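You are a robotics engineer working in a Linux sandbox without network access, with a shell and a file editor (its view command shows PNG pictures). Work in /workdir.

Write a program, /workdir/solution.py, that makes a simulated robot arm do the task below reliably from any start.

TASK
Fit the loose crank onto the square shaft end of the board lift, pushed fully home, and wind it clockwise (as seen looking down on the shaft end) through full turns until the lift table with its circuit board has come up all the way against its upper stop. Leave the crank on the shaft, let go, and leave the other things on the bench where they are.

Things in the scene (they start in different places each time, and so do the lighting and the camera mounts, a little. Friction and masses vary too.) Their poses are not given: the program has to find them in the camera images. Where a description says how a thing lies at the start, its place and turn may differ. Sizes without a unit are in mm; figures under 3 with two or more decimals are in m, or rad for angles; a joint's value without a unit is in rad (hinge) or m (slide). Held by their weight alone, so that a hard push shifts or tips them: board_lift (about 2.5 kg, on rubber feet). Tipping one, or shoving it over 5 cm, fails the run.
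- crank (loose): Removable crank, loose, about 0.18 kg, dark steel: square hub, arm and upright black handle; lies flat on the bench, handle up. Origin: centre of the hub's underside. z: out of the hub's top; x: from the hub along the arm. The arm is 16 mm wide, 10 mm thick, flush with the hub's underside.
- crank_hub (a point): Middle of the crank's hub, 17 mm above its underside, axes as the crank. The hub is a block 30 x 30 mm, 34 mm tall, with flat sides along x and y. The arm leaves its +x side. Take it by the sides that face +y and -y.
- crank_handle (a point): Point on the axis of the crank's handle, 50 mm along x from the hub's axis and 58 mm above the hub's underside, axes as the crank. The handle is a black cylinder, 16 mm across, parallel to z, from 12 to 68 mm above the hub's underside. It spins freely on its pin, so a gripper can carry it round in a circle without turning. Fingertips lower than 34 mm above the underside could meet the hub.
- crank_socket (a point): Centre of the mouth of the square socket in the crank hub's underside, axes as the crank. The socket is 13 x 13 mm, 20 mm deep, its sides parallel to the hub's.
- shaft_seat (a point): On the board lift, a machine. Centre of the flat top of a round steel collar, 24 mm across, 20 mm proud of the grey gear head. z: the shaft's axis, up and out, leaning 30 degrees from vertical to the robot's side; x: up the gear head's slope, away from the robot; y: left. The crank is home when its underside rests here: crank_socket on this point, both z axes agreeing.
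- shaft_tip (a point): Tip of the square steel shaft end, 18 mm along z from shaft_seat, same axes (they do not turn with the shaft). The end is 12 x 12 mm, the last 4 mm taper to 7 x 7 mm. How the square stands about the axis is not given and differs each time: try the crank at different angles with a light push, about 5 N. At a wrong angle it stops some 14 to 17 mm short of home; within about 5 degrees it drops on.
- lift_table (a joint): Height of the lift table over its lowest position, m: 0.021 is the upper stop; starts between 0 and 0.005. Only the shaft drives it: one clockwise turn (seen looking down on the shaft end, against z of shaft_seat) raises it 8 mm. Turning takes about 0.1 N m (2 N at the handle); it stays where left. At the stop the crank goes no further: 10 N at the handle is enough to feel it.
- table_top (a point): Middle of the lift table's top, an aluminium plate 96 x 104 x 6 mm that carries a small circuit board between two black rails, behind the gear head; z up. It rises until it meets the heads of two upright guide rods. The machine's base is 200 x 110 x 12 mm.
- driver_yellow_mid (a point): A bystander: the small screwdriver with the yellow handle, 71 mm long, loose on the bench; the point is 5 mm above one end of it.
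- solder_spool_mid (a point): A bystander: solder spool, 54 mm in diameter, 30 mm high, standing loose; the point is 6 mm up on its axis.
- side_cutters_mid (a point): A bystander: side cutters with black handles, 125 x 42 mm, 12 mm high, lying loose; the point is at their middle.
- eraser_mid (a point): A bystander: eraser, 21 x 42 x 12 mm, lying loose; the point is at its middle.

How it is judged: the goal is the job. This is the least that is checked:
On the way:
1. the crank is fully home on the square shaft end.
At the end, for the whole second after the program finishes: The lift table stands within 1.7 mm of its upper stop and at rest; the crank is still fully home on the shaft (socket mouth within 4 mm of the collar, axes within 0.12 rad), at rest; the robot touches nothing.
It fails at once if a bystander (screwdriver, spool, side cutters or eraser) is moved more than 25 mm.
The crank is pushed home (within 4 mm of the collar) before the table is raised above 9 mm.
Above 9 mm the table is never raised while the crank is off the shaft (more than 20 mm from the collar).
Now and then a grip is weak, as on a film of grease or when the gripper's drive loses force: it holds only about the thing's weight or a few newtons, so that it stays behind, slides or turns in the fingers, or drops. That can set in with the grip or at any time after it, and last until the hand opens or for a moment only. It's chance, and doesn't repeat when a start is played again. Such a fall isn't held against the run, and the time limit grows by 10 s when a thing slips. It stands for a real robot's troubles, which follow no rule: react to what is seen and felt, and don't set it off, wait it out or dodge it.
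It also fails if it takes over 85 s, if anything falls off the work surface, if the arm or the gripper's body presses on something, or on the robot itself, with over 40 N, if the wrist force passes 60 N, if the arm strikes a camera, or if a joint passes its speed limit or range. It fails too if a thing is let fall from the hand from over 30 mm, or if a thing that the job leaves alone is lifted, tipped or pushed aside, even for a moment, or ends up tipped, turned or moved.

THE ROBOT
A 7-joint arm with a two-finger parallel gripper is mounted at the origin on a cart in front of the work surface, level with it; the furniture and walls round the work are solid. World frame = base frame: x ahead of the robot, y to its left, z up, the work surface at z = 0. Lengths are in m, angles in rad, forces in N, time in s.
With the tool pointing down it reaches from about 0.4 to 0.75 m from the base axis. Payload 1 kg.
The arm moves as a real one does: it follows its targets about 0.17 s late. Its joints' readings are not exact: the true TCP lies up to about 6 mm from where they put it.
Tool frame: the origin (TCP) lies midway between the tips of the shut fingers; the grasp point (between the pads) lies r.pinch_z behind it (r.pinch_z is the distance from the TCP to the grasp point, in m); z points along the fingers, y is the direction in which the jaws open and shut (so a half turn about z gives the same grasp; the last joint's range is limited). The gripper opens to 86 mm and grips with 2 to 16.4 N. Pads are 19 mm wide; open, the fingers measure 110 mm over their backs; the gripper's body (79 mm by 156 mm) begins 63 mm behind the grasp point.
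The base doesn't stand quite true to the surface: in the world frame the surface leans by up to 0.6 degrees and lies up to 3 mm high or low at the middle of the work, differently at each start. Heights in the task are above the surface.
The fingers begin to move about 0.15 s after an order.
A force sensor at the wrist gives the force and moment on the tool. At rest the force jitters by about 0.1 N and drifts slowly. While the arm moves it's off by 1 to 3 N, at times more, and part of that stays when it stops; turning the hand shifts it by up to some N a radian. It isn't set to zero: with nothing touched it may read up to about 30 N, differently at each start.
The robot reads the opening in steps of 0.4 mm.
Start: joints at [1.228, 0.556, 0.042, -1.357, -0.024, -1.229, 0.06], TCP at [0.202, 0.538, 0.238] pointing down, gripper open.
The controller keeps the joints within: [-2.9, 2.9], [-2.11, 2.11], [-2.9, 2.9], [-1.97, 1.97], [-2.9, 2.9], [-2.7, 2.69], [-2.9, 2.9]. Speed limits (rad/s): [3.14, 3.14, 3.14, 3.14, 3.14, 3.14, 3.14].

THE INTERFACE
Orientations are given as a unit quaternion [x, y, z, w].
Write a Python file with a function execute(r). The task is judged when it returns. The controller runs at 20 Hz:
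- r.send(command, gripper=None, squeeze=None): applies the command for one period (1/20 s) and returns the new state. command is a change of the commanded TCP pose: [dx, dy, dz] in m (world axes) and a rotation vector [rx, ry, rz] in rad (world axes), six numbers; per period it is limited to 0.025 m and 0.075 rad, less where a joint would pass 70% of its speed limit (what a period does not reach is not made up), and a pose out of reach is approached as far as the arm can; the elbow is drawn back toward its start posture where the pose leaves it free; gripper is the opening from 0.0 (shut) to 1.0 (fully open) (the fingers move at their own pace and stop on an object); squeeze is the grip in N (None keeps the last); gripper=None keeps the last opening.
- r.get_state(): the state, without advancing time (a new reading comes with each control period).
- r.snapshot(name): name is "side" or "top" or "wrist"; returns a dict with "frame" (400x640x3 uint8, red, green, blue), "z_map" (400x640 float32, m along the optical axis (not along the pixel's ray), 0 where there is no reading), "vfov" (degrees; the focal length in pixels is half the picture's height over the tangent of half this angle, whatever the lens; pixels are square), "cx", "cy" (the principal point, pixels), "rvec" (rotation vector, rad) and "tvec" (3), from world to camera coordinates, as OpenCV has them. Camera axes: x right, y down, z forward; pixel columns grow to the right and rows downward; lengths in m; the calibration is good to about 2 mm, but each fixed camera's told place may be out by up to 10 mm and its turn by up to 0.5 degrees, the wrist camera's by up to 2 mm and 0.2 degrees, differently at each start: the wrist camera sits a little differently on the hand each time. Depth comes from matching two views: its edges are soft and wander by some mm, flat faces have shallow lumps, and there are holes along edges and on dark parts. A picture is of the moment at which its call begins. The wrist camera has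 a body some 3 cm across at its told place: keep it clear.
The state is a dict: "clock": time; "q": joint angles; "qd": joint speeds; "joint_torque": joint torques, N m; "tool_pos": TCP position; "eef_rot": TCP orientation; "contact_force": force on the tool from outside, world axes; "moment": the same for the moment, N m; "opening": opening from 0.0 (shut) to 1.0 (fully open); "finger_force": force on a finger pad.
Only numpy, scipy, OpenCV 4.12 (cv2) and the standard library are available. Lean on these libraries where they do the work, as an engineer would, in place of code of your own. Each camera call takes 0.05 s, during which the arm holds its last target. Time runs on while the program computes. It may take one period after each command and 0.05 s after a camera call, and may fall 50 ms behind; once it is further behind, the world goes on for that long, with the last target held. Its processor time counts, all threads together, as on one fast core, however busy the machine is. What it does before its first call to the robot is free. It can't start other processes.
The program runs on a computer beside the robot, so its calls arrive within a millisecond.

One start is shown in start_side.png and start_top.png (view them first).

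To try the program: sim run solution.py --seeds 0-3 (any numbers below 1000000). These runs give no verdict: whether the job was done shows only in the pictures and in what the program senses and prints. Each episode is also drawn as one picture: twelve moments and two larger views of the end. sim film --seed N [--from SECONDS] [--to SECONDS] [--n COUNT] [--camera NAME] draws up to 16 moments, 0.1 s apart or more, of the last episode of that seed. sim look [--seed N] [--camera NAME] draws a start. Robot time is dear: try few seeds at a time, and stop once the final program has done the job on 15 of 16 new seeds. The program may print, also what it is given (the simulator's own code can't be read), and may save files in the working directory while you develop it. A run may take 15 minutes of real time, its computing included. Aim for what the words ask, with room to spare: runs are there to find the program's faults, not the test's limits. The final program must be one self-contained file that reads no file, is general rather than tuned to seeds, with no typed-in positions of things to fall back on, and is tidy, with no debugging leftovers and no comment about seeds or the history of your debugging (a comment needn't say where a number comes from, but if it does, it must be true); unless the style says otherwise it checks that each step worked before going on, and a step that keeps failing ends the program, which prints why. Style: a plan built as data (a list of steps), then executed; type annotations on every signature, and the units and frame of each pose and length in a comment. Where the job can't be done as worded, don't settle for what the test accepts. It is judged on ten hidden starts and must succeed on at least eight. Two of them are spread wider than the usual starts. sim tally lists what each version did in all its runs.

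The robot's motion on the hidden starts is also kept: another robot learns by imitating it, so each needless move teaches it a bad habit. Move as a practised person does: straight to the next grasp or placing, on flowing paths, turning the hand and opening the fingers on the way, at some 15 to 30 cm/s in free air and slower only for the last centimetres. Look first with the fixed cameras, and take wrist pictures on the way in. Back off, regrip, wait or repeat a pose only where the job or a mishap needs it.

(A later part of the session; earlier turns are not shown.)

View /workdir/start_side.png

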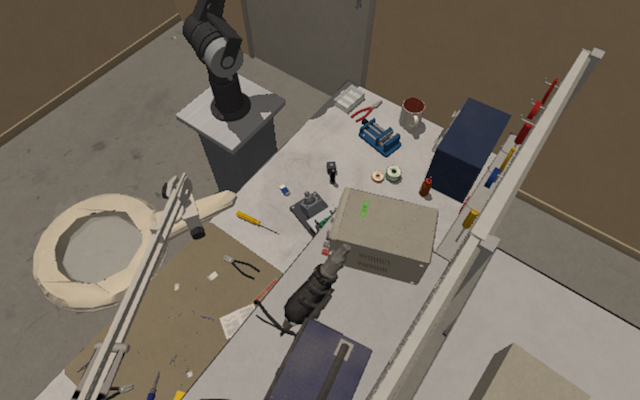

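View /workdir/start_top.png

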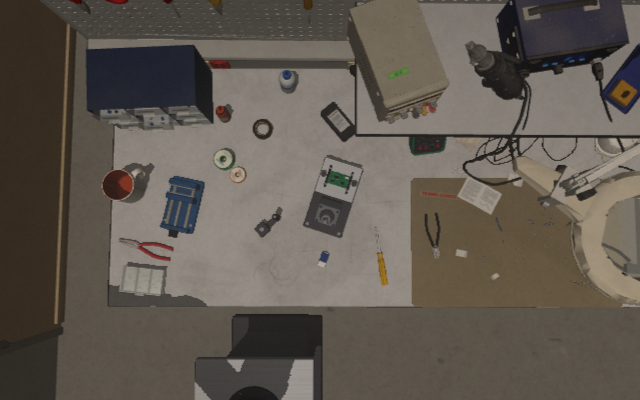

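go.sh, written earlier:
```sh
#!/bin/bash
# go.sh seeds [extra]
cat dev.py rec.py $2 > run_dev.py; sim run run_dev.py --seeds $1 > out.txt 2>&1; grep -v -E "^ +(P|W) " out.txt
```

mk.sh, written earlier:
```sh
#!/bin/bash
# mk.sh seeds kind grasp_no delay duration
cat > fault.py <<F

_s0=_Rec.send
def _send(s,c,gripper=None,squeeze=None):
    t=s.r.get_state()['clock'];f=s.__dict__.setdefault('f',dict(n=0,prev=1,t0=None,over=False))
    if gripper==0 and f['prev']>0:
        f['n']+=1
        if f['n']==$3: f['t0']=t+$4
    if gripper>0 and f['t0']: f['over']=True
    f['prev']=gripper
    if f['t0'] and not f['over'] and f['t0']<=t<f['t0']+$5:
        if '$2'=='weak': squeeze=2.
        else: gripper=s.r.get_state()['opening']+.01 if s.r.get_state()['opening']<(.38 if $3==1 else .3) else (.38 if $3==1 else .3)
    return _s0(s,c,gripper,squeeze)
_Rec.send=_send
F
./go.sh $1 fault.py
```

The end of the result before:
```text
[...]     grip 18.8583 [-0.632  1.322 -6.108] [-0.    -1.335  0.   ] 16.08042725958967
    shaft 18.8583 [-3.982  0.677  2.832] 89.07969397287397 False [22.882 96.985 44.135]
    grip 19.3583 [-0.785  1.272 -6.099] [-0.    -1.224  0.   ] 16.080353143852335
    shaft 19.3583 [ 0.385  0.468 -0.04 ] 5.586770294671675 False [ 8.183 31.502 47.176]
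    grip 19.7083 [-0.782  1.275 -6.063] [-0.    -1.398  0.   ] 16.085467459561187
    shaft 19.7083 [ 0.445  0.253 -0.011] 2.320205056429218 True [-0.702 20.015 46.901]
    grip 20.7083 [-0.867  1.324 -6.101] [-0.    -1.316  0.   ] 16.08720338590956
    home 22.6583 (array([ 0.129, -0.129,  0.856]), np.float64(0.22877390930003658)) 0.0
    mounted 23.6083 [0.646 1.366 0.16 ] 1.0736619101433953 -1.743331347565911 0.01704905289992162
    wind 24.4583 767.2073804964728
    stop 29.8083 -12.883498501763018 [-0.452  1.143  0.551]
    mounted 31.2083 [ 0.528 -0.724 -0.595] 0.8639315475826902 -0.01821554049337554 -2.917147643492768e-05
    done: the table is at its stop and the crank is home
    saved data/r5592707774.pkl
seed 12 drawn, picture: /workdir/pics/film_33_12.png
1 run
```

```bash
cd /workdir; cat > fault5.py <<'E'

_done=[]
def _carry(job):
    if _done: return carry(job)
    _done.append(1);arm=job.arm
    job.crank=job.crank.turned('z',deg(115))
    arm.add(arm.goal.moved(.02*UP));arm.add(job.crank.offset(z=.02)*job.taken);arm.add(job.crank.offset(z=.003)*job.taken);arm.run()
    arm.set_jaws(.054);arm.add(arm.goal.offset(z=-.09));arm.run()
    raise Setback('test turn','find the crank again')
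PLAN[2]=Step(PLAN[2].name,_carry,PLAN[2].then)
_sch=see_crank_home
def see_crank_home(job):
    _sch(job)
    if len(_done)==1: _done.append(1); job.short_of_home=0.; raise Setback('test high','take the hub on the shaft')
E
./go.sh 10 fault5.py
```

```text
seed 10: ran (32.1 s, 0.15 s of it while the program computed)
  peaks (forces smoothed over 0.04 s; joint_speed as a share of its limit): {'wrist_N': 19.13, 'joint_speed': 0.32}
  printed:
    top travel 810.3320536997343
    survey [ 0.513 -0.229  0.073] -11.133869068937463 [0.561 0.001 0.003] 3.1320460239744548 0.08816414279678449
    crank seen [ 0.002 -0.008 -0.   ] -3.1580227763828916
    8.4 s, carry it to the shaft: test turn
    crank seen [-0.     0.    -0.001] -0.4677391672692509
    grip 13.75 [-1.09   0.054 -4.759] [ 0.     0.579 -0.   ] 16.220137062482536
    grip 14.65 [-1.012  0.067 -4.707] [ 0.     0.848 -0.   ] 16.218020380474627
    shaft 14.65 [-1.16  -1.143  3.392] 53.87563824939016 False [11.197 95.993 47.118]
    grip 15.25 [-1.139 -0.015 -4.75 ] [ 0.     0.388 -0.   ] 16.216474946122617
    shaft 15.25 [-0.273 -0.13   0.121] 52.55741692412842 True [ 7.896 19.104 48.013]
    grip 16.25 [-1.325  0.074 -4.749] [ 0.     0.046 -0.   ] 16.216932688839734
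    home 18.4 (array([ 0.089, -0.34 ,  0.373]), np.float64(0.010198753953497553)) 0.0
    mounted 19.4 [ 0.942 -0.319  1.498] 5.68961296921768 3.654902849070416 0.01839116766844777
    19.4 s, take the handle: test high
    grip 21.7 [-1.982  0.3   -0.898] [ 0.    5.22 -0.  ] 16.285463366657495
    home 21.95 (array([0.786, 0.4  , 0.48 ]), np.float64(2.6497492602639148)) 0.0
    mounted 22.95 [ 0.827 -0.605  1.368] 5.397702951888723 0.11593773690946522 0.018402846336150434
    wind 23.8 828.1280851267694
    stop 29.3 -6.314921420828688 [ 2.572 -2.173  4.154]
    mounted 30.75 [ 0.898 -0.137 -0.102] 0.43384449171899286 10.263816276317938 0.00011980751957502145
    done: the table is at its stop and the crank is home
    saved data/r5647634344.pkl
seed 10 drawn, picture: /workdir/pics/film_34_10.png
1 run
```

```bash
cd /workdir; grep -v '#DBG' dev.py > solution.py; python3 -m pyflakes solution.py 2>&1 | head; awk 'length>120{print FILENAME": "FNR": "length}' solution.py; wc -l solution.py; sed -n '1,60p' solution.py; sed -n '/^# -* motion/,$p' solution.py | head -420
```

```bash
cd /workdir; sed -n '/^def let_go/,$p' solution.py
```

```text
1004 solution.py
"""Fit the loose crank onto the board lift's shaft and wind the table up to its stop.

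Units are m, rad, N and s unless a name or comment says otherwise. Frames:
  world  the robot's base: x ahead, y left, z up
  tool   the TCP: z along the fingers, y across the jaws, the wrist camera on the +x side
  crank  the socket's mouth: z out of the hub's top, x along the arm
  lift   the middle of the machine's footprint: z up, x from the gear head to the table
  seat   the middle of the collar's top: z out along the shaft, x up the gear head's slope
"""
from __future__ import annotations

from dataclasses import dataclass, field
from functools import partial
from typing import Any, Callable

import cv2
import numpy as np
from scipy import ndimage
from scipy.optimize import least_squares
from scipy.spatial.transform import Rotation

Array = np.ndarray
Relief = Callable[[Array, Array], tuple[Array, Array]]
deg = np.radians

DT = 0.05  # s, control period
UP = np.array([0.0, 0.0, 1.0])
JAW_SPAN = 0.086  # m, fully open
FIRM, LIGHT = 16.4, 2.0  # N, grips
COMPLIANCE = 1 / 6000  # m/N, of the arm pressing on something rigid
WORK_AREA = np.array([[0.28, -0.50], [0.85, 0.40]])  # m, world xy corners of the area searched
FULL_CIRCLE = deg(np.arange(-180, 180, 10))  # the headings tried for the crank

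HUB_WIDTH = 0.030  # m
HUB_TOP = 0.034  # m, crank z
HUB_PINCH = np.array([0.004, 0.0, 0.026])  # m, crank frame: the grasp point, toward the centre of mass
HUB_GRIP_LEAN = deg(15)  # the hand leans outward so that the elbow stays in range at the shaft
HUB_OPENING = 0.054  # m, of the jaws when they are not holding anything
HANDLE_WIDTH = 0.016  # m
HANDLE_RADIUS = 0.050  # m, crank x of the handle's axis
HANDLE_GRIP_HEIGHT = 0.056  # m, crank z of the grasp point

SEAT_IN_LIFT = np.array([-0.065, 0.0, 0.0725])  # m, lift frame
SHAFT_LEAN = deg(30)
SHAFT_LENGTH = 0.018  # m, seat z of the tip
HOVER = 0.046  # m, seat z of the socket at the end of the carry
TABLE_AT_STOP = 0.0735  # m, the table's top over the bench when fully raised
STOP_SPRING = deg(8)  # how far the handle gives at the stop before it is felt
RISE_PER_RAD = 0.008 / (2 * np.pi)  # m of table per rad of crank


class Setback(Exception):
    """A step did not work; `resume` names the step to go on from (None: the same step)."""

    def __init__(self, reason: str, resume: str | None = None) -> None:
        super().__init__(reason)
        self.resume = resume


# ---------------------------------------------------------------- geometry
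# ---------------------------------------------------------------- motion

@dataclass
class Stroke:
    """One smooth displacement of the TCP; strokes that overlap in time add up to a rounded path."""

    shift: Array  # m, world axes
    twist: Array  # rad, rotation vector in world axes
    start: float  # s
    duration: float  # s

    def share(self, time: float) -> float:
        """The part of the stroke done at `time`: steady speed between two eased ramps."""
        ramp = min(0.5, self.duration / 2)
        cruise = self.duration - ramp

        def travel(t: float) -> float:
            t = max(t, 0.0)
            return t - ramp / 2 if t > ramp else (t - ramp / np.pi * np.sin(np.pi * t / ramp)) / 2

        return (travel(time - self.start) - travel(time - self.start - cruise)) / cruise


class Arm:
    """The robot, commanded by world poses of the TCP."""

    def __init__(self, robot: Any) -> None:
        self.robot = robot
        self.state = robot.get_state()
        self.targets = [self.pose] * 5  # one per period, the newest last
        self.jaws = JAW_SPAN  # m, the opening ordered
        self.squeeze = FIRM  # N
        self.bias = np.array(self.state["contact_force"])  # N, world axes
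        self.halt()

    @property
    def pose(self) -> Pose:
        return Pose(np.array(self.state["tool_pos"]), Rotation.from_quat(self.state["eef_rot"]))

    @property
    def target(self) -> Pose:
        return self.targets[-1]

    @property
    def pending(self) -> Array:
        """The motion ordered that the arm's lag has yet to let through (m, world axes)."""
        return self.target.p - (0.8 * self.targets[-4].p + 0.2 * self.targets[-5].p)

    @property
    def force(self) -> Array:
        """Force on the tool since the last tare (N, world axes)."""
        return self.state["contact_force"] - self.bias

    @property
    def gap(self) -> float:
        """Measured opening of the jaws (m)."""
        return self.state["opening"] * JAW_SPAN

    @property
    def time_left(self) -> float:
        """Time until the last stroke ends (s)."""
        return max((s.start + s.duration for s in self.strokes), default=0.0) - self.time

    def tare(self) -> None:
        self.bias = np.array(self.state["contact_force"])

    def look(self, camera: str = "wrist") -> View:
        """Take a picture; `state` is then that of the picture's moment."""
        self.state = self.robot.get_state()
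        view = View(self.robot.snapshot(camera))
        self.targets = self.targets[1:] + [self.target]
        return view

    def command(self, target: Pose, trim: bool) -> None:
        """Order `target` for one period; with `trim` (free air only) also work off the tracking error."""
        step = np.r_[target.p - self.target.p, (target.R * self.target.R.inv()).as_rotvec()]
        if trim:
            for weight, due in ((0.8, self.targets[-4]), (0.2, self.targets[-5])):
                step += 0.07 * weight * np.r_[due.p - self.pose.p, (due.R * self.pose.R.inv()).as_rotvec()]
        self.state = self.robot.send(step, gripper=self.jaws / JAW_SPAN, squeeze=self.squeeze)
        self.targets = self.targets[1:] + [target]

    def halt(self) -> None:
        """Forget all strokes; the next one starts from the present target."""
        self.origin = self.goal = self.target
        self.strokes: list[Stroke] = []
        self.time = 0.0

    def step(self, target: Pose, trim: bool = False) -> None:
        """Order `target` for one period in place of any strokes."""
        self.command(target, trim)
        self.halt()

    def add(self, goal: Pose, speed: float = 0.25, overlap: float = 0.0, least: float = 0.4) -> None:
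        """Queue a stroke to `goal` at `speed` (m/s), begun `overlap` s early and lasting at least `least` s."""
        shift, twist = goal.p - self.goal.p, (goal.R * self.goal.R.inv()).as_rotvec()
        if abs(wrap(goal.heading - goal.bearing) - wrap(self.goal.heading - self.goal.bearing)) > np.pi:
            if twist[2] * wrap(goal.heading - goal.bearing) < 0:  # the short way passes the last joint's limit
                twist *= 1 - 2 * np.pi / np.linalg.norm(twist)
        cruise = max(np.linalg.norm(shift) / speed, np.linalg.norm(twist) / 1.1)
        duration = max(cruise + min(cruise, 0.5), least)
        self.strokes.append(Stroke(shift, twist, self.time + max(self.time_left - overlap, 0.0), duration))
        self.goal = goal

    def amend(self, goal: Pose, least: float = 0.5) -> None:
        """Bend the motion under way so that it ends at `goal`."""
        self.add(goal, overlap=np.inf, least=least)

    def run(self, leave: float = 0.0, until: Callable[[], bool] = lambda: False, trim: bool = True) -> None:
        """Follow the strokes until `leave` s of them are left or `until` holds."""
        while self.time_left > leave + 1e-6 and not until():
            self.time += DT
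            pose = self.origin
            for stroke in self.strokes:
                share = stroke.share(self.time)
                pose = Pose(pose.p + share * stroke.shift, Rotation.from_rotvec(share * stroke.twist) * pose.R)
            self.command(pose, trim)
            if np.linalg.norm(self.force) > 25:
                self.step(self.targets[0])
                raise Setback("the hand ran into something")

    def set_jaws(self, opening: float, wait_for: float = np.inf) -> None:
        """Order `opening` (m) and rest until the jaws are there, have opened to `wait_for` (m) or stop."""
        self.jaws = opening
        for period in range(20):
            before = self.gap
            self.step(self.target)
            stopped = period > 3 and abs(self.gap - before) < 0.0006
            if stopped or self.gap > wait_for or abs(self.gap - opening) < 0.004:
                break


# ---------------------------------------------------------------- the job

@dataclass
class Job:
    """What is known so far."""

    arm: Arm
    pinch_z: float  # m, from the TCP back to the grasp point
    seat: Pose | None = None  # world
    crank: Pose | None = None  # world, where it last was on the bench
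    wrist_checked: bool = False  # whether `seat` has been corrected by the wrist camera
    taken: Pose | None = None  # the TCP in the crank frame, as planned for the hub
    grip: Pose | None = None  # the same as last measured
    spin: float = 0.0  # rad, the crank's x axis about seat z
    short_of_home: float = 0.0  # m, seat z of the socket when it was seen not to be home
    turn_left: float = 0.0  # rad, from `spin` to the stop as judged by eye

    @property
    def held(self) -> Pose:
        """World pose of the crank in the hand."""
        return self.arm.pose * self.grip.inv()

    @property
    def outward(self) -> float:
        """Angle about seat z (rad) at which the hand's lean takes the wrist away from the robot's base."""
        return float(np.clip(wrap(self.seat.bearing - self.seat.heading), -deg(20), deg(20)))

    @property
    def facing(self) -> float:
        """Angle about seat z (rad) of the tool's x axis as ordered."""
        return (self.seat.inv() * self.arm.target).heading

    def plan_grip(self, crank: Pose) -> Pose:
        """Choose the grip on the hub that keeps the camera away from the base; its world TCP pose."""
        flip = np.pi * (abs(wrap(crank.heading - crank.bearing)) > deg(105))
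        self.taken = self.grip = tool_pose(Pose(HUB_PINCH).turned("z", flip), HUB_GRIP_LEAN, self.pinch_z)
        return crank * self.taken

    def placing(self, height: float, aside: float = 0.0) -> Pose:
        """World TCP pose with the socket `height` over the seat and `aside` to the camera's left (m)."""
        side = np.sign(np.cos(self.taken.heading))
        return self.seat.turned("z", self.spin).offset(y=side * aside, z=height) * self.grip

    def on_handle(self, facing: float) -> Pose:
        """World TCP pose on the handle, the hand facing `facing` (rad about seat z).

        The hand stands upright at a near lift, where the elbow's range is short, and leans back
        with the shaft at a far one.
        """
        nearest = np.linalg.norm(self.seat.offset(x=-HANDLE_RADIUS, z=HANDLE_GRIP_HEIGHT).p[:2])  # m from the base
        lean = SHAFT_LEAN - np.clip((nearest - 0.47) / 0.31, -deg(5), deg(20))
        grasp = self.seat.turned("z", self.spin).offset(x=HANDLE_RADIUS, z=HANDLE_GRIP_HEIGHT)
        return tool_pose(grasp.turned("z", facing - self.spin), lean, self.pinch_z)


# ---------------------------------------------------------------- checks

def close_on(arm: Arm, width: float, otherwise: Setback) -> None:
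    """Close the jaws, which must stop on something `width` (m) across."""
    arm.set_jaws(0.0)
    if abs(arm.gap - width) > 0.004:
        raise otherwise


def feel_hub(job: Job) -> bool:
    """Raise if the hub has left the jaws; otherwise False, so that it can watch over a motion."""
    if job.arm.gap < HUB_WIDTH - 0.005:
        raise Setback("the crank left the fingers", "find the crank again")
    return False


def measure_grip(job: Job, view: View) -> bool:
    """Measure how the crank sits in the hand, and tell whether it still sits well."""
    feel_hub(job)
    crank = find_held_crank(view, job.held)
    if not crank:
        return False
    job.grip = crank.inv() * job.arm.pose
    slid = job.grip.offset(z=-job.pinch_z).p - HUB_PINCH  # m, crank frame
    return np.linalg.norm(slid) < 0.011 and (job.taken.R * job.grip.R.inv()).magnitude() < deg(7)


def is_on_shaft(crank: Pose) -> bool:
    """Whether a crank at this pose in the seat frame is far enough over the square to stay there."""
    return np.hypot(*crank.p[:2]) < 0.006 and abs(crank.p[2]) < 0.010 and crank.z[2] > np.cos(deg(12))


def see_crank_home(job: Job) -> None:
    """With the hand open, check that the crank sits on the collar; note its angle and the turn left."""
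    view = job.arm.look()
    crank = find_mounted_crank(view, job.seat, job.arm.pose)
    if not crank:
        raise Setback("the crank is not to be seen on the shaft", "find the crank again")
    on_seat = job.seat.inv() * crank
    change = wrap(on_seat.heading - job.spin)
    job.spin += change
    travel = table_travel_left(view.cloud(stride=3), job.seat)
    job.turn_left = job.turn_left + change if travel is None else travel / RISE_PER_RAD
    if on_seat.p[2] > 0.003:
        job.short_of_home = on_seat.p[2]
        raise Setback("the crank is not fully home", "take the hub on the shaft")


# ---------------------------------------------------------------- steps

def survey(job: Job) -> None:
    """Find the lift, its table's height and the crank in the top camera's depth picture."""
    points = job.arm.look("top").cloud()
    heights = HeightMap(points, WORK_AREA)
    lift, misfit = heights.find(lift_relief, 0.125, deg(np.arange(-70, 71, 10)))
    if misfit > 0.15:
        raise Setback("the lift is not to be seen")
    job.seat = lift * Pose(SEAT_IN_LIFT).turned("y", -SHAFT_LEAN)
    travel = table_travel_left(points, job.seat)
    if travel is None:
        raise Setback("the lift's table is not to be seen")
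    job.turn_left = travel / RISE_PER_RAD
    job.crank, misfit = heights.find(crank_relief, 0.075, FULL_CIRCLE)
    if misfit > 0.35:
        raise Setback("the crank is not to be seen")


def take_hub(job: Job) -> None:
    """Reach for the hub, correcting by the wrist camera on the way, and close on its sides."""
    arm = job.arm
    grasp = job.plan_grip(job.crank)
    arm.jaws, arm.squeeze = HUB_OPENING, FIRM
    if np.linalg.norm(grasp.local(arm.target.p)[:2]) > 0.015 or (grasp.R.inv() * arm.target.R).magnitude() > deg(20):
        arm.add(grasp.offset(z=-0.11), speed=0.28)
    arm.add(grasp, speed=0.15, overlap=0.6)
    for leave in (1.0, 0.7):
        arm.run(leave)
        seen = find_standing_crank(arm.look(), job.crank)
        if seen:
            break
    else:
        raise Setback("the crank is not where it was expected", "find the crank again")
    if not job.wrist_checked:  # the top camera's error is common to crank and lift
        job.seat, job.wrist_checked = job.seat.moved(seen.p - job.crank.p), True
    job.crank = seen
    arm.amend(seen * job.taken)
    arm.run()
    close_on(arm, HUB_WIDTH, Setback("the jaws missed the hub", "find the crank again"))


def carry(job: Job) -> None:
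    """Bring the crank up beside the shaft's tip, measuring shaft and grip and turning it to the square."""
    arm = job.arm
    aside = 0.022  # m: from here the camera sees the shaft past the crank
    slid = Setback("the crank slid in the fingers", "set the crank down")
    job.spin = job.outward - job.taken.heading
    goal = job.placing(HOVER, aside)
    rise = goal.p[2] - arm.goal.p[2]
    if rise > 0.02:
        arm.add(arm.goal.moved(rise * UP), speed=0.2)
    arm.add(goal, speed=0.2, overlap=0.55)
    arm.run(until=lambda: feel_hub(job) or goal.p[2] - arm.pose.p[2] < 0.04)
    if not measure_grip(job, arm.look()):
        raise slid
    arm.run(until=lambda: feel_hub(job) or np.linalg.norm(arm.pose.p - goal.p) < 0.085)
    for _ in range(5):
        view = arm.look()
        if not measure_grip(job, view):
            raise slid
        close = np.linalg.norm(arm.pose.p - goal.p) < 0.03 and (arm.pose.R.inv() * goal.R).magnitude() < deg(15)
        found = find_shaft(view, job.seat, job.held)
        if found:
            job.seat, square = found
            change = wrap(square - job.spin, np.pi / 2)
            job.spin += 0.75 * change if close and abs(change) < deg(10) else change
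            goal = job.placing(HOVER, aside)
            arm.amend(goal)
            if close and abs(change) < deg(15):
                return
        arm.run(min(0.2, arm.time_left - 0.1), until=lambda: feel_hub(job))
    raise Setback("the shaft is not to be seen")


def lower_to_tip(job: Job) -> None:
    """Swing the socket onto the shaft's axis and lower it to just above the tip."""
    arm = job.arm
    above_tip = SHAFT_LENGTH + 0.001  # m, seat z

    def touched() -> bool:
        return feel_hub(job) or arm.force @ job.seat.z > 3.5

    arm.add(job.placing(0.037), speed=0.1, overlap=0.45, least=0.55)
    arm.add(job.placing(above_tip), speed=0.04, overlap=0.3)
    arm.run(0.7, until=lambda: feel_hub(job))
    arm.tare()
    arm.run(0.25, until=touched)
    if not measure_grip(job, arm.look()):
        raise Setback("the crank slid in the fingers", "draw the crank off")
    arm.amend(job.placing(above_tip), least=0.25)
    arm.run(0.05, until=touched)
    if touched():
        raise Setback("the crank touched down early", "draw the crank off")


def push_home(job: Job) -> None:
    """Push the socket lightly over the square, twisting to and fro if it catches, until it is home."""
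    arm, seat = job.arm, job.seat
    push = 5.0  # N
    swings = list(job.spin + deg([8, -8, 25, -25, 48, -48]))  # rad about seat z
    place = seat.local((arm.target * job.grip.inv()).p)  # m, seat frame: where the socket is ordered
    caught, touched = 0.0, place[2] < SHAFT_LENGTH - 0.004  # s spent caught; whether it has met the shaft
    arm.tare()
    for _ in range(round(18 / DT)):
        feel_hub(job)
        socket = seat.local(job.held.p)  # m, seat frame
        force, pending = seat.R.inv().apply([arm.force, arm.pending])
        touched |= np.linalg.norm(force) > 2
        if socket[2] < -0.003 or (socket[2] < 0.003 and force[2] > 0.8 * push):
            break
        if force[2] > 0.7 * push:
            caught += DT
            if caught > 0.5 and socket[2] > SHAFT_LENGTH + 0.0005 or not swings:
                raise Setback("the socket does not find the square", "draw the crank off")
            if caught > 0.3:
                job.spin += np.clip(swings[0] - job.spin, -deg(20) * DT, deg(20) * DT)
                if np.isclose(job.spin, swings[0]):
                    swings.pop(0)
        if force[2] > 0.5 * push:
            place[2] += 0.4 * ((force[2] - 1.2 * push) * COMPLIANCE - pending[2])
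        elif touched or place[2] < 0.016 or np.hypot(*socket[:2]) < 0.0018:  # slow over taper and collar
            place[2] -= DT * (0.008 if place[2] > 0.0125 else np.clip(6 * place[2], 0.008, 0.025))
        excess = force[:2] - np.clip(force[:2], -1.0, 1.0)
        place[:2] += 0.3 * (excess * COMPLIANCE - pending[:2] * (excess != 0))
        arm.step(seat.offset(*place).turned("z", job.spin) * job.grip, trim=not touched)
    else:
        raise Setback("the crank does not go home", "draw the crank off")
    arm.step(arm.target.moved(seat.z * (socket[2] - place[2])))
    crank = find_held_crank(arm.look(), job.held)
    on_seat = crank and seat.inv() * crank
    if not (on_seat and is_on_shaft(on_seat)):
        raise Setback("the hand went down without the crank", "draw the crank off")


def take_handle(job: Job) -> None:
    """Let go of the hub, slide the open hand out to the handle and close on it."""
    arm, facing = job.arm, job.facing
    arm.set_jaws(HUB_OPENING, wait_for=HUB_WIDTH + 0.005)
    arm.add(arm.goal.moved(0.030 * job.seat.z), speed=0.12)
    arm.add(job.on_handle(facing), speed=0.12, overlap=0.4)
    arm.run(0.25)
    see_crank_home(job)
    arm.amend(job.on_handle(facing), least=0.3)
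    arm.run()
    close_on_handle(job)


def close_on_handle(job: Job) -> None:
    job.arm.tare()
    close_on(job.arm, HANDLE_WIDTH, Setback("the jaws missed the handle", "take the handle again"))


def wind(job: Job) -> None:
    """Carry the handle round clockwise, slowing just before the stop, until the stop is felt.

    Then ease off, as a crank let go under load springs back and is left cocked on the shaft.
    """
    arm, seat = job.arm, job.seat
    fast, slow, braking = 3.3, 0.6, 6.0  # rad/s, rad/s, rad/s^2
    margin = deg(10)  # slow from this far before where the stop was judged to be
    first, rate, turned = job.facing, 0.0, 0.0  # rad, rad/s, rad
    felt: list[float] = []  # N, the resistance in each period
    give = np.zeros(3)  # m, seat frame: how far the circle has yielded to sideways and axial force
    while job.turn_left > -deg(60):
        here = seat.local(arm.pose.offset(z=-job.pinch_z).p) - give  # m, seat frame: the grasp point
        behind = wrap(np.arctan2(here[1], here[0]) - job.spin)  # rad, the arm's lag
        out = np.r_[here[:2], 0.0] / np.hypot(*here[:2])
        force = seat.R.inv().apply(arm.force)
        resistance = force @ np.cross(UP, out)
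        lost = arm.gap < HANDLE_WIDTH - 0.004
        felt.append(resistance)
        # The lift slides on its feet at about 7 N, so the stop has to be felt below that.
        limit = np.clip(np.median(felt[-30:]) + 3.0, 4.5, 6.0) if job.turn_left < deg(25) else 10.0  # N
        if lost or min(felt[-2:]) > limit:
            job.spin += behind
            job.turn_left += behind
            if lost:
                raise Setback("the handle slipped out", "take the handle again")
            job.spin += STOP_SPRING
            job.turn_left += STOP_SPRING
            arm.add(job.on_handle(job.facing).moved(seat.R.apply(give)), speed=0.08)
            arm.run(trim=False)
            return
        give += 2e-5 * (out * (force @ out - np.clip(force @ out, -2, 2)) + UP * (force[2] - np.clip(force[2], 0, 4)))
```

```text
def let_go(job: Job) -> None:
    """Open, draw the hand clear and check that the table is up and the crank home."""
    arm = job.arm
    arm.set_jaws(HUB_OPENING, wait_for=HANDLE_WIDTH + 0.012)
    arm.add(arm.goal.moved(0.06 * job.seat.z), speed=0.18)
    arm.run()
    see_crank_home(job)
    if job.turn_left * RISE_PER_RAD > 0.001:
        raise Setback("the table is short of its stop", "take the handle again")


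# ---------------------------------------------------------------- steps for mishaps

def rise_over_handle(job: Job) -> None:
    """Open and queue a stroke up the shaft's axis until the fingertips clear the handle's top."""
    arm = job.arm
    arm.set_jaws(HUB_OPENING, wait_for=min(arm.gap + 0.006, HUB_OPENING))
    arm.add(arm.goal.moved(max(0.088 - job.seat.local(arm.goal.p)[2], 0.0) * job.seat.z), speed=0.15)


def retake_handle(job: Job) -> None:
    """Look where the handle is and come down on it from above."""
    arm = job.arm
    rise_over_handle(job)
    arm.add(job.on_handle(job.outward).moved(0.045 * job.seat.z), overlap=0.2)
    arm.run()
    see_crank_home(job)
    arm.add(job.on_handle(job.outward).moved(0.040 * job.seat.z), speed=0.15)
    arm.add(job.on_handle(job.outward), speed=0.1, overlap=0.2)
    arm.run()
    close_on_handle(job)


def retake_hub(job: Job) -> None:
    """Take the hub of a crank that sits too high on the shaft."""
    arm = job.arm
    grasp = job.plan_grip(job.seat.turned("z", job.spin).offset(z=job.short_of_home))
    rise_over_handle(job)
    arm.add(grasp.moved(0.07 * job.seat.z), overlap=0.2)
    arm.add(grasp, speed=0.1, overlap=0.2)
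    arm.run()
    close_on(arm, HUB_WIDTH, Setback("the jaws missed the hub", "take the handle again"))
    measure_grip(job, arm.look())


def draw_off(job: Job) -> None:
    """Lift the crank straight off the shaft."""
    arm = job.arm
    arm.add(arm.goal.moved(max(HOVER - job.seat.local(job.held.p)[2], 0.01) * job.seat.z), speed=0.1)
    arm.run(until=lambda: feel_hub(job))


def set_down(job: Job) -> None:
    """Put a crank that has slid back on its place; if it droops, pivot it level on its arm's end."""
    arm = job.arm
    toe = np.array([0.058, 0.0, 0.0])  # m, crank frame
    pinch = job.grip.offset(z=-job.pinch_z).p  # m, crank frame
    droop = max((job.taken.R * job.grip.R.inv()).as_rotvec()[1], 0.0)

    def pivoted(angle: float) -> Pose:
        grasp = job.crank.offset(*toe).turned("y", angle).offset(*pinch - toe)
        return Pose(grasp.p, job.crank.R * job.taken.R).offset(z=job.pinch_z)

    first = pivoted(min(droop + deg(10), deg(68)))
    arm.add(first.moved(np.clip(arm.goal.p[2] - first.p[2], 0.015, 0.05) * UP))
    arm.add(first, speed=0.1, overlap=0.35)
    for angle in np.linspace(min(droop, deg(55)), 0.0, 4):
        arm.add(pivoted(angle), speed=0.06, overlap=0.25, least=0.5)
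    arm.tare()
    arm.run(until=lambda: feel_hub(job) or arm.force[2] > 14)
    arm.set_jaws(HUB_OPENING)


def find_crank_again(job: Job) -> None:
    """Look for the crank with the wrist camera: where it stood, and failing that from higher up."""
    arm = job.arm
    arm.set_jaws(HUB_OPENING)
    seen = find_standing_crank(arm.look(), job.crank)
    if not seen:
        spot = 0.6 * arm.pose.p[:2] + 0.4 * job.crank.p[:2]  # m, world xy
        vantage = Pose(np.r_[spot * max(1.0, 0.48 / np.linalg.norm(spot)), 0.21])
        arm.add(arm.goal.moved(max(0.17 - arm.goal.p[2], 0.0) * UP))
        arm.add(tool_pose(vantage.turned("z", vantage.bearing), 0.0, job.pinch_z), overlap=0.4)
        arm.run()
        view = arm.look()
        mounted = find_mounted_crank(view, job.seat, arm.pose)
        if mounted and is_on_shaft(job.seat.inv() * mounted):
            raise Setback("the crank has stayed on the shaft", "take the handle again")
        heights = HeightMap(view.cloud(), spot + np.array([[-0.25], [0.25]]))
        guess, misfit = heights.find(crank_relief, 0.075, FULL_CIRCLE)
        seen = find_standing_crank(view, guess)
        lying = None if seen else find_lying_crank(view, heights)
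        if lying:
            job.crank = lying
            raise Setback("the crank lies on its side", "stand the crank up")
    if not seen:
        raise Setback("the crank is nowhere to be seen standing or on its side")
    job.crank = seen


def stand_up(job: Job) -> None:
    """Pinch the lying crank's handle lightly and swing it up, rolling the hub over its edge.

    The hand turns through half of the swing and the handle pivots between the pads for the rest.
    """
    arm, crank = job.arm, job.crank
    side = np.sign(crank.R.apply([0, 1, 0])[2])  # +1 if the hub's +y side is up
    edge = crank.offset(y=-side * HUB_WIDTH / 2).p  # m, world: the edge that stays on the bench
    along = np.r_[crank.z[:2], 0.0] / np.hypot(*crank.z[:2])
    axis = np.cross(along, UP)
    pinch = np.r_[crank.offset(HANDLE_RADIUS, 0, HANDLE_GRIP_HEIGHT).p[:2], edge[2] + 0.018]  # m, world
    heading = crank.bearing + wrap(np.arctan2(along[1], along[0]) - crank.bearing, np.pi)

    def swung(angle: float) -> Pose:
        point = edge + Rotation.from_rotvec(angle * axis).apply(pinch - edge)
        lean = Rotation.from_rotvec((angle / 2 - deg(25)) * axis)
        return tool_pose(Pose(point, lean).turned("z", heading), 0.0, job.pinch_z)

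    arm.jaws, arm.squeeze = 0.036, LIGHT
    arm.add(swung(0.0).moved(0.08 * UP))
    arm.add(swung(0.0), speed=0.1, overlap=0.3)
    arm.run()
    close_on(arm, HANDLE_WIDTH, Setback("the jaws missed the handle", "find the crank again"))
    for angle in deg([24, 48, 72, 95]):
        arm.add(swung(angle), overlap=0.35, least=0.7)
    arm.run()
    job.crank = Pose(edge - along * HUB_WIDTH / 2).turned("z", crank.heading)
    arm.set_jaws(HUB_OPENING)
    arm.add(arm.goal.moved(0.06 * UP))
    arm.run()


# ---------------------------------------------------------------- the plan

@dataclass(frozen=True)
class Step:
    """An action, which raises Setback unless it worked, and the step that follows when it did."""

    name: str
    action: Callable[[Job], None]
    then: str | None


PLAN = [
    Step("survey the bench", survey, "take the hub"),
    Step("take the hub", take_hub, "carry it to the shaft"),
    Step("carry it to the shaft", carry, "lower it to the tip"),
    Step("lower it to the tip", lower_to_tip, "push it home"),
    Step("push it home", push_home, "take the handle"),
    Step("take the handle", take_handle, "wind to the stop"),
    Step("wind to the stop", wind, "let go"),
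    Step("let go", let_go, None),
    # Reached only through a setback:
    Step("find the crank again", find_crank_again, "take the hub"),
    Step("stand the crank up", stand_up, "find the crank again"),
    Step("set the crank down", set_down, "find the crank again"),
    Step("draw the crank off", draw_off, "carry it to the shaft"),
    Step("take the hub on the shaft", retake_hub, "push it home"),
    Step("take the handle again", retake_handle, "wind to the stop"),
]
MAX_SETBACKS = 3  # of any one step


def execute(r: Any) -> None:
    job = Job(Arm(r), r.pinch_z)
    steps = {step.name: step for step in PLAN}
    setbacks = dict.fromkeys(steps, 0)
    step = PLAN[0]
    while step:
        try:
            step.action(job)
            step = steps.get(step.then)
        except Setback as setback:
            print(f"{job.arm.state['clock']:.1f} s, {step.name}: {setback}")
            setbacks[step.name] += 1
            if setbacks[step.name] > MAX_SETBACKS:
                print(f"giving up: '{step.name}' keeps failing")
                return
            job.arm.halt()
            step = steps[setback.resume or step.name]
    print("done: the table is at its stop and the crank is home")
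```

```bash
cd /workdir; cat > ed.py <<'E'
s=open('dev.py').read()
def rep(a,b):
    global s
    assert s.count(a)==1,a
    s=s.replace(a,b)
rep("    short_of_home: float = 0.0  # m, seat z of the socket when it was seen not to be home\n","    mounted: Pose | None = None  # the crank in the seat frame, as last seen on the shaft\n")
rep("        job.short_of_home = on_seat.p[2]\n","")
rep("    on_seat = job.seat.inv() * crank\n    change","    on_seat = job.mounted = job.seat.inv() * crank\n    change")
rep("z=job.short_of_home","z=job.mounted.p[2]")
rep('''    print("done: the table is at its stop and the crank is home")''','''    print(f"done: the table is {1000 * abs(job.turn_left) * RISE_PER_RAD:.1f} mm from its stop; the crank sits "
          f"{1000 * np.linalg.norm(job.mounted.p):.1f} mm from the seat, {np.arccos(job.mounted.z[2]):.3f} rad off its axis")''')
rep('''print(f"done: the table is {1000 * abs(job.turn_left) * RISE_PER_RAD:.1f} mm from its stop; the crank sits "
          f"{1000 * np.linalg.norm(job.mounted.p):.1f} mm from the seat, {np.arccos(job.mounted.z[2]):.3f} rad off its axis")''',
'''print(f"done: table {1000 * abs(job.turn_left) * RISE_PER_RAD:.1f} mm from its stop, "
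          f"crank {1000 * np.linalg.norm(job.mounted.p):.1f} mm from the seat "
          f"and {np.arccos(job.mounted.z[2]):.3f} rad off the shaft's axis")''')
rep("    def pose(self) -> Pose:\n","    def pose(self) -> Pose:\n        \"\"\"The TCP as measured (world).\"\"\"\n")
rep("    def target(self) -> Pose:\n","    def target(self) -> Pose:\n        \"\"\"The TCP as last ordered (world).\"\"\"\n")
rep("def close_on_handle(job: Job) -> None:\n","def close_on_handle(job: Job) -> None:\n    \"\"\"Zero the force reading while the hand is still free, then grip the handle.\"\"\"\n")
rep("def execute(r: Any) -> None:\n","def execute(r: Any) -> None:\n    \"\"\"Work through the plan; a step that keeps failing ends the program.\"\"\"\n")
rep("        self.origin = self.goal = self.target\n","        self.origin = self.goal = self.target  # world poses at which the strokes begin and end\n")
rep("# The lift slides on its feet at about 7 N, so the stop has to be felt below that.","# The lift may slide on its feet from about 7 N, so the stop has to be felt below that.")
open('dev.py','w').write(s)
E
python3 ed.py; grep -v '#DBG' dev.py > solution.py; sim run solution.py --seeds 100-107 | grep -v -E "printed:"
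```

```text
seed 100: ran (19.08 s, 0.23 s of it while the program computed)
  peaks (forces smoothed over 0.04 s; joint_speed as a share of its limit): {'wrist_N': 11.6, 'joint_speed': 0.31}
    done: table 0.0 mm from its stop, crank 1.8 mm from the seat and 0.010 rad off the shaft's axis
seed 101: ran (19.71 s, 0.21 s of it while the program computed)
  peaks (forces smoothed over 0.04 s; joint_speed as a share of its limit): {'wrist_N': 9.32, 'joint_speed': 0.39}
    done: table 0.3 mm from its stop, crank 1.7 mm from the seat and 0.100 rad off the shaft's axis
seed 102: ran (19.07 s, 0.23 s of it while the program computed)
  peaks (forces smoothed over 0.04 s; joint_speed as a share of its limit): {'wrist_N': 12.13, 'joint_speed': 0.25}
    done: table 0.3 mm from its stop, crank 1.0 mm from the seat and 0.011 rad off the shaft's axis
seed 103: ran (18.72 s, 0.23 s of it while the program computed)
  peaks (forces smoothed over 0.04 s; joint_speed as a share of its limit): {'wrist_N': 12.96, 'joint_speed': 0.21}
    done: table 0.1 mm from its stop, crank 0.8 mm from the seat and 0.010 rad off the shaft's axis
seed 104: ran (19.12 s, 0.22 s of it while the program computed)
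  peaks (forces smoothed over 0.04 s; joint_speed as a share of its limit): {'wrist_N': 8.15, 'joint_speed': 0.27}
    done: table 0.2 mm from its stop, crank 1.0 mm from the seat and 0.084 rad off the shaft's axis
seed 105: ran (19.19 s, 0.29 s of it while the program computed)
  peaks (forces smoothed over 0.04 s; joint_speed as a share of its limit): {'wrist_N': 10.23, 'joint_speed': 0.36}
    done: table 0.2 mm from its stop, crank 1.3 mm from the seat and 0.004 rad off the shaft's axis
seed 106: ran (18.82 s, 0.28 s of it while the program computed)
  peaks (forces smoothed over 0.04 s; joint_speed as a share of its limit): {'wrist_N': 12.55, 'joint_speed': 0.28}
    done: table 0.3 mm from its stop, crank 2.1 mm from the seat and 0.020 rad off the shaft's axis
seed 107: ran (19.43 s, 0.13 s of it while the program computed)
  peaks (forces smoothed over 0.04 s; joint_speed as a share of its limit): {'wrist_N': 8.41, 'joint_speed': 0.18}
    done: table 0.3 mm from its stop, crank 1.3 mm from the seat and 0.094 rad off the shaft's axis
seed 100 drawn, picture: /workdir/pics/film_42_100.png
seed 101 drawn, picture: /workdir/pics/film_42_101.png
seed 102 drawn, picture: /workdir/pics/film_42_102.png
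seed 103 drawn, picture: /workdir/pics/film_42_103.png
seed 104 drawn, picture: /workdir/pics/film_42_104.png
seed 105 drawn, picture: /workdir/pics/film_42_105.png
seed 106 drawn, picture: /workdir/pics/film_42_106.png
seed 107 drawn, picture: /workdir/pics/film_42_107.png
8 run
```

```bash
cd /workdir; sim run solution.py --seeds 108-115 | grep -v -E "printed:|drawn"; sim tally | tail -3
```

View /workdir/pics/film_42_101.png

```text
seed 108: ran (20.31 s, 0.26 s of it while the program computed)
  peaks (forces smoothed over 0.04 s; joint_speed as a share of its limit): {'wrist_N': 9.31, 'joint_speed': 0.21}
    done: table 0.2 mm from its stop, crank 2.8 mm from the seat and 0.112 rad off the shaft's axis
seed 109: ran (19.95 s, 0.25 s of it while the program computed)
  peaks (forces smoothed over 0.04 s; joint_speed as a share of its limit): {'wrist_N': 12.27, 'joint_speed': 0.32}
    done: table 0.3 mm from its stop, crank 2.6 mm from the seat and 0.106 rad off the shaft's axis
seed 110: ran (20.1 s, 0.25 s of it while the program computed)
  peaks (forces smoothed over 0.04 s; joint_speed as a share of its limit): {'wrist_N': 9.39, 'joint_speed': 0.31}
    done: table 0.6 mm from its stop, crank 2.3 mm from the seat and 0.104 rad off the shaft's axis
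seed 111: ran (22.29 s, 0.24 s of it while the program computed)
  peaks (forces smoothed over 0.04 s; joint_speed as a share of its limit): {'wrist_N': 9.82, 'joint_speed': 0.31}
    4.7 s, carry it to the shaft: the crank left the fingers
    done: table 0.2 mm from its stop, crank 2.0 mm from the seat and 0.102 rad off the shaft's axis
seed 112: ran (20.14 s, 0.19 s of it while the program computed)
  peaks (forces smoothed over 0.04 s; joint_speed as a share of its limit): {'wrist_N': 8.39, 'joint_speed': 0.41}
    done: table 0.2 mm from its stop, crank 1.6 mm from the seat and 0.106 rad off the shaft's axis
seed 113: ran (19.2 s, 0.15 s of it while the program computed)
  peaks (forces smoothed over 0.04 s; joint_speed as a share of its limit): {'wrist_N': 10.57, 'joint_speed': 0.32}
    done: table 0.1 mm from its stop, crank 0.9 mm from the seat and 0.087 rad off the shaft's axis
seed 114: ran (20.41 s, 0.21 s of it while the program computed)
  peaks (forces smoothed over 0.04 s; joint_speed as a share of its limit): {'wrist_N': 9.57, 'joint_speed': 0.19}
    done: table 0.1 mm from its stop, crank 1.5 mm from the seat and 0.108 rad off the shaft's axis
seed 115: ran (19.32 s, 0.28 s of it while the program computed)
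  peaks (forces smoothed over 0.04 s; joint_speed as a share of its limit): {'wrist_N': 10.42, 'joint_speed': 0.34}
    done: table 0.1 mm from its stop, crank 1.3 mm from the seat and 0.012 rad off the shaft's axis
8 run
version 18, run_dev.py: 1 runs, on seeds 12; peak wrist force 9 N, highest fall 19 mm, largest shift of a thing to be left alone 0 mm
version 19, run_dev.py: 1 runs, on seeds 10; peak wrist force 19 N, highest fall 0 mm, largest shift of a thing to be left alone 0 mm
version 20, solution.py as it stands: 16 runs, on seeds 100-115; peak wrist force 13 N, highest fall 0 mm, largest shift of a thing to be left alone 0 mm
```

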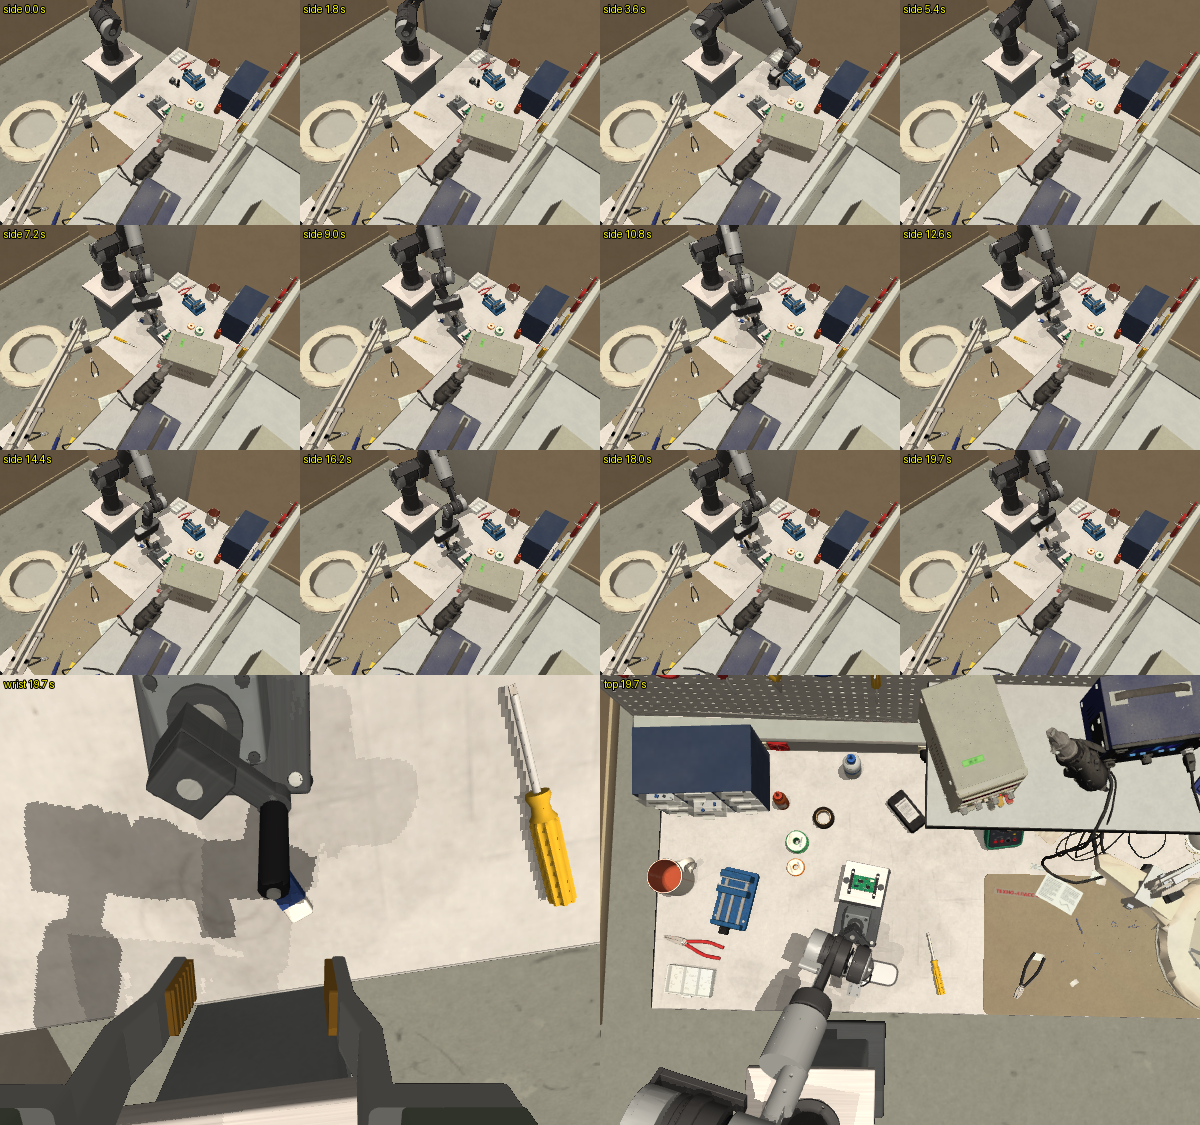

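```bash
cd /workdir; cat > fault6.py <<'E'

def _nrm(P):
    A=np.c_[P[:,:2],np.ones(len(P))];k=np.ones(len(P),bool)
    for _ in range(4): c=np.linalg.lstsq(A[k],P[k,2],rcond=None)[0];k=abs(A@c-P[:,2])<.0012
    return np.degrees(np.arctan(-c[:2]))
def _rep(job):
    arm,seat=job.arm,job.seat;v=arm.look();c=find_mounted_crank(v,seat,arm.pose);on=seat.inv()*c
    W=v.cloud();L=c.local(W);P=seat.local(W)
    hub=_nrm(P[(abs(L[:,:2])<.012).all(1)&(abs(L[:,2]-.034)<.003)&(np.hypot(*L[:,:2].T)>.007)])
    face=_nrm(P[(abs(P[:,:2])<.025).all(1)&(np.hypot(*P[:,:2].T)>.022)&(abs(P[:,2]+.02)<.003)])
    lift=seat*Pose(SEAT_IN_LIFT).turned('y',-SHAFT_LEAN).inv();B=lift.local(W);B=B[(abs(B[:,2])<.008)&(np.hypot(*B[:,:2].T)<.2)]
    print('T',arm.state['clock'],'head',round(np.degrees(on.heading),1),on.p*1e3,'icp',np.degrees(on.z[:2]),'hub',hub,'face',face,'bench',_nrm(B),'rel',deg(np.linalg.norm(np.degrees(on.z[:2])-face)).round(3))
def _lg(job):
    let_go(job);arm=job.arm
    for i in range(3):
        for _ in range(12): arm.step(arm.target)
        _rep(job)
    arm.add(arm.goal.moved(np.array([.05,0,.02])));arm.run()
    for i in range(2):
        for _ in range(6): arm.step(arm.target)
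        _rep(job)
PLAN[7]=Step(PLAN[7].name,_lg,None)
E
./go.sh 108 fault6.py | grep -E "^ +(T|mounted|stop|done)"
```

```text
    mounted 10.875 [ 1.093  0.117 -0.072] 1.3861224563660393 -6.223805793862507 0.01994512451436581
    stop 17.325 2.0478434857542207 [0.725 0.855 0.868]
    mounted 18.725 [1.384 0.067 1.354] 5.91203504243194 4.583386446545729 None
    T 19.375 head 135.7 [1.518 0.259 1.248] icp [-5.244  2.681] hub [-5.047  2.569] face [-0.581 -0.033] bench [-0.776 -0.119] rel 0.094
    T 20.025 head 135.7 [1.64  0.382 1.269] icp [-5.325  2.477] hub [-5.17   2.886] face [-0.202  0.305] bench [-0.78  -0.112] rel 0.097
    T 20.675 head 135.6 [1.441 0.314 1.236] icp [-5.127  2.576] hub [-4.887  2.705] face [-0.626  0.1  ] bench [-0.78  -0.114] rel 0.09
    T 21.475 head 136.0 [1.636 0.464 1.104] icp [-4.97   3.033] hub [-4.619  3.095] face [-0.48  -0.076] bench [-0.794 -0.136] rel 0.095
    T 21.825 head 135.6 [1.721 0.706 1.244] icp [-5.606  2.427] hub [-5.224  3.086] face [-0.887 -0.151] bench [-0.79  -0.131] rel 0.094
    done: table 0.3 mm from its stop, crank 1.9 mm from the seat and 0.103 rad off the shaft's axis
```

```bash
cd /workdir; mkdir -p dev_files; mv core.py dev.py ed.py ex?.py fault*.py fine.py go.sh mk.sh grab.py kin.py o1.txt out.txt p1.py reach.py rec.py run_dev.py t*.py tops.pkl u.py v.py data dev_files/; rm -rf __pycache__; grep -n -i -E "seed|dbg|open\(" solution.py; sim tally | tail -1; ls
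```

```text
version 21, run_dev.py: 1 runs, on seeds 108; peak wrist force 9 N, highest fall 0 mm, largest shift of a thing to be left alone 0 mm
dev_files
pics
solution.py
start_side.png
start_top.png
```

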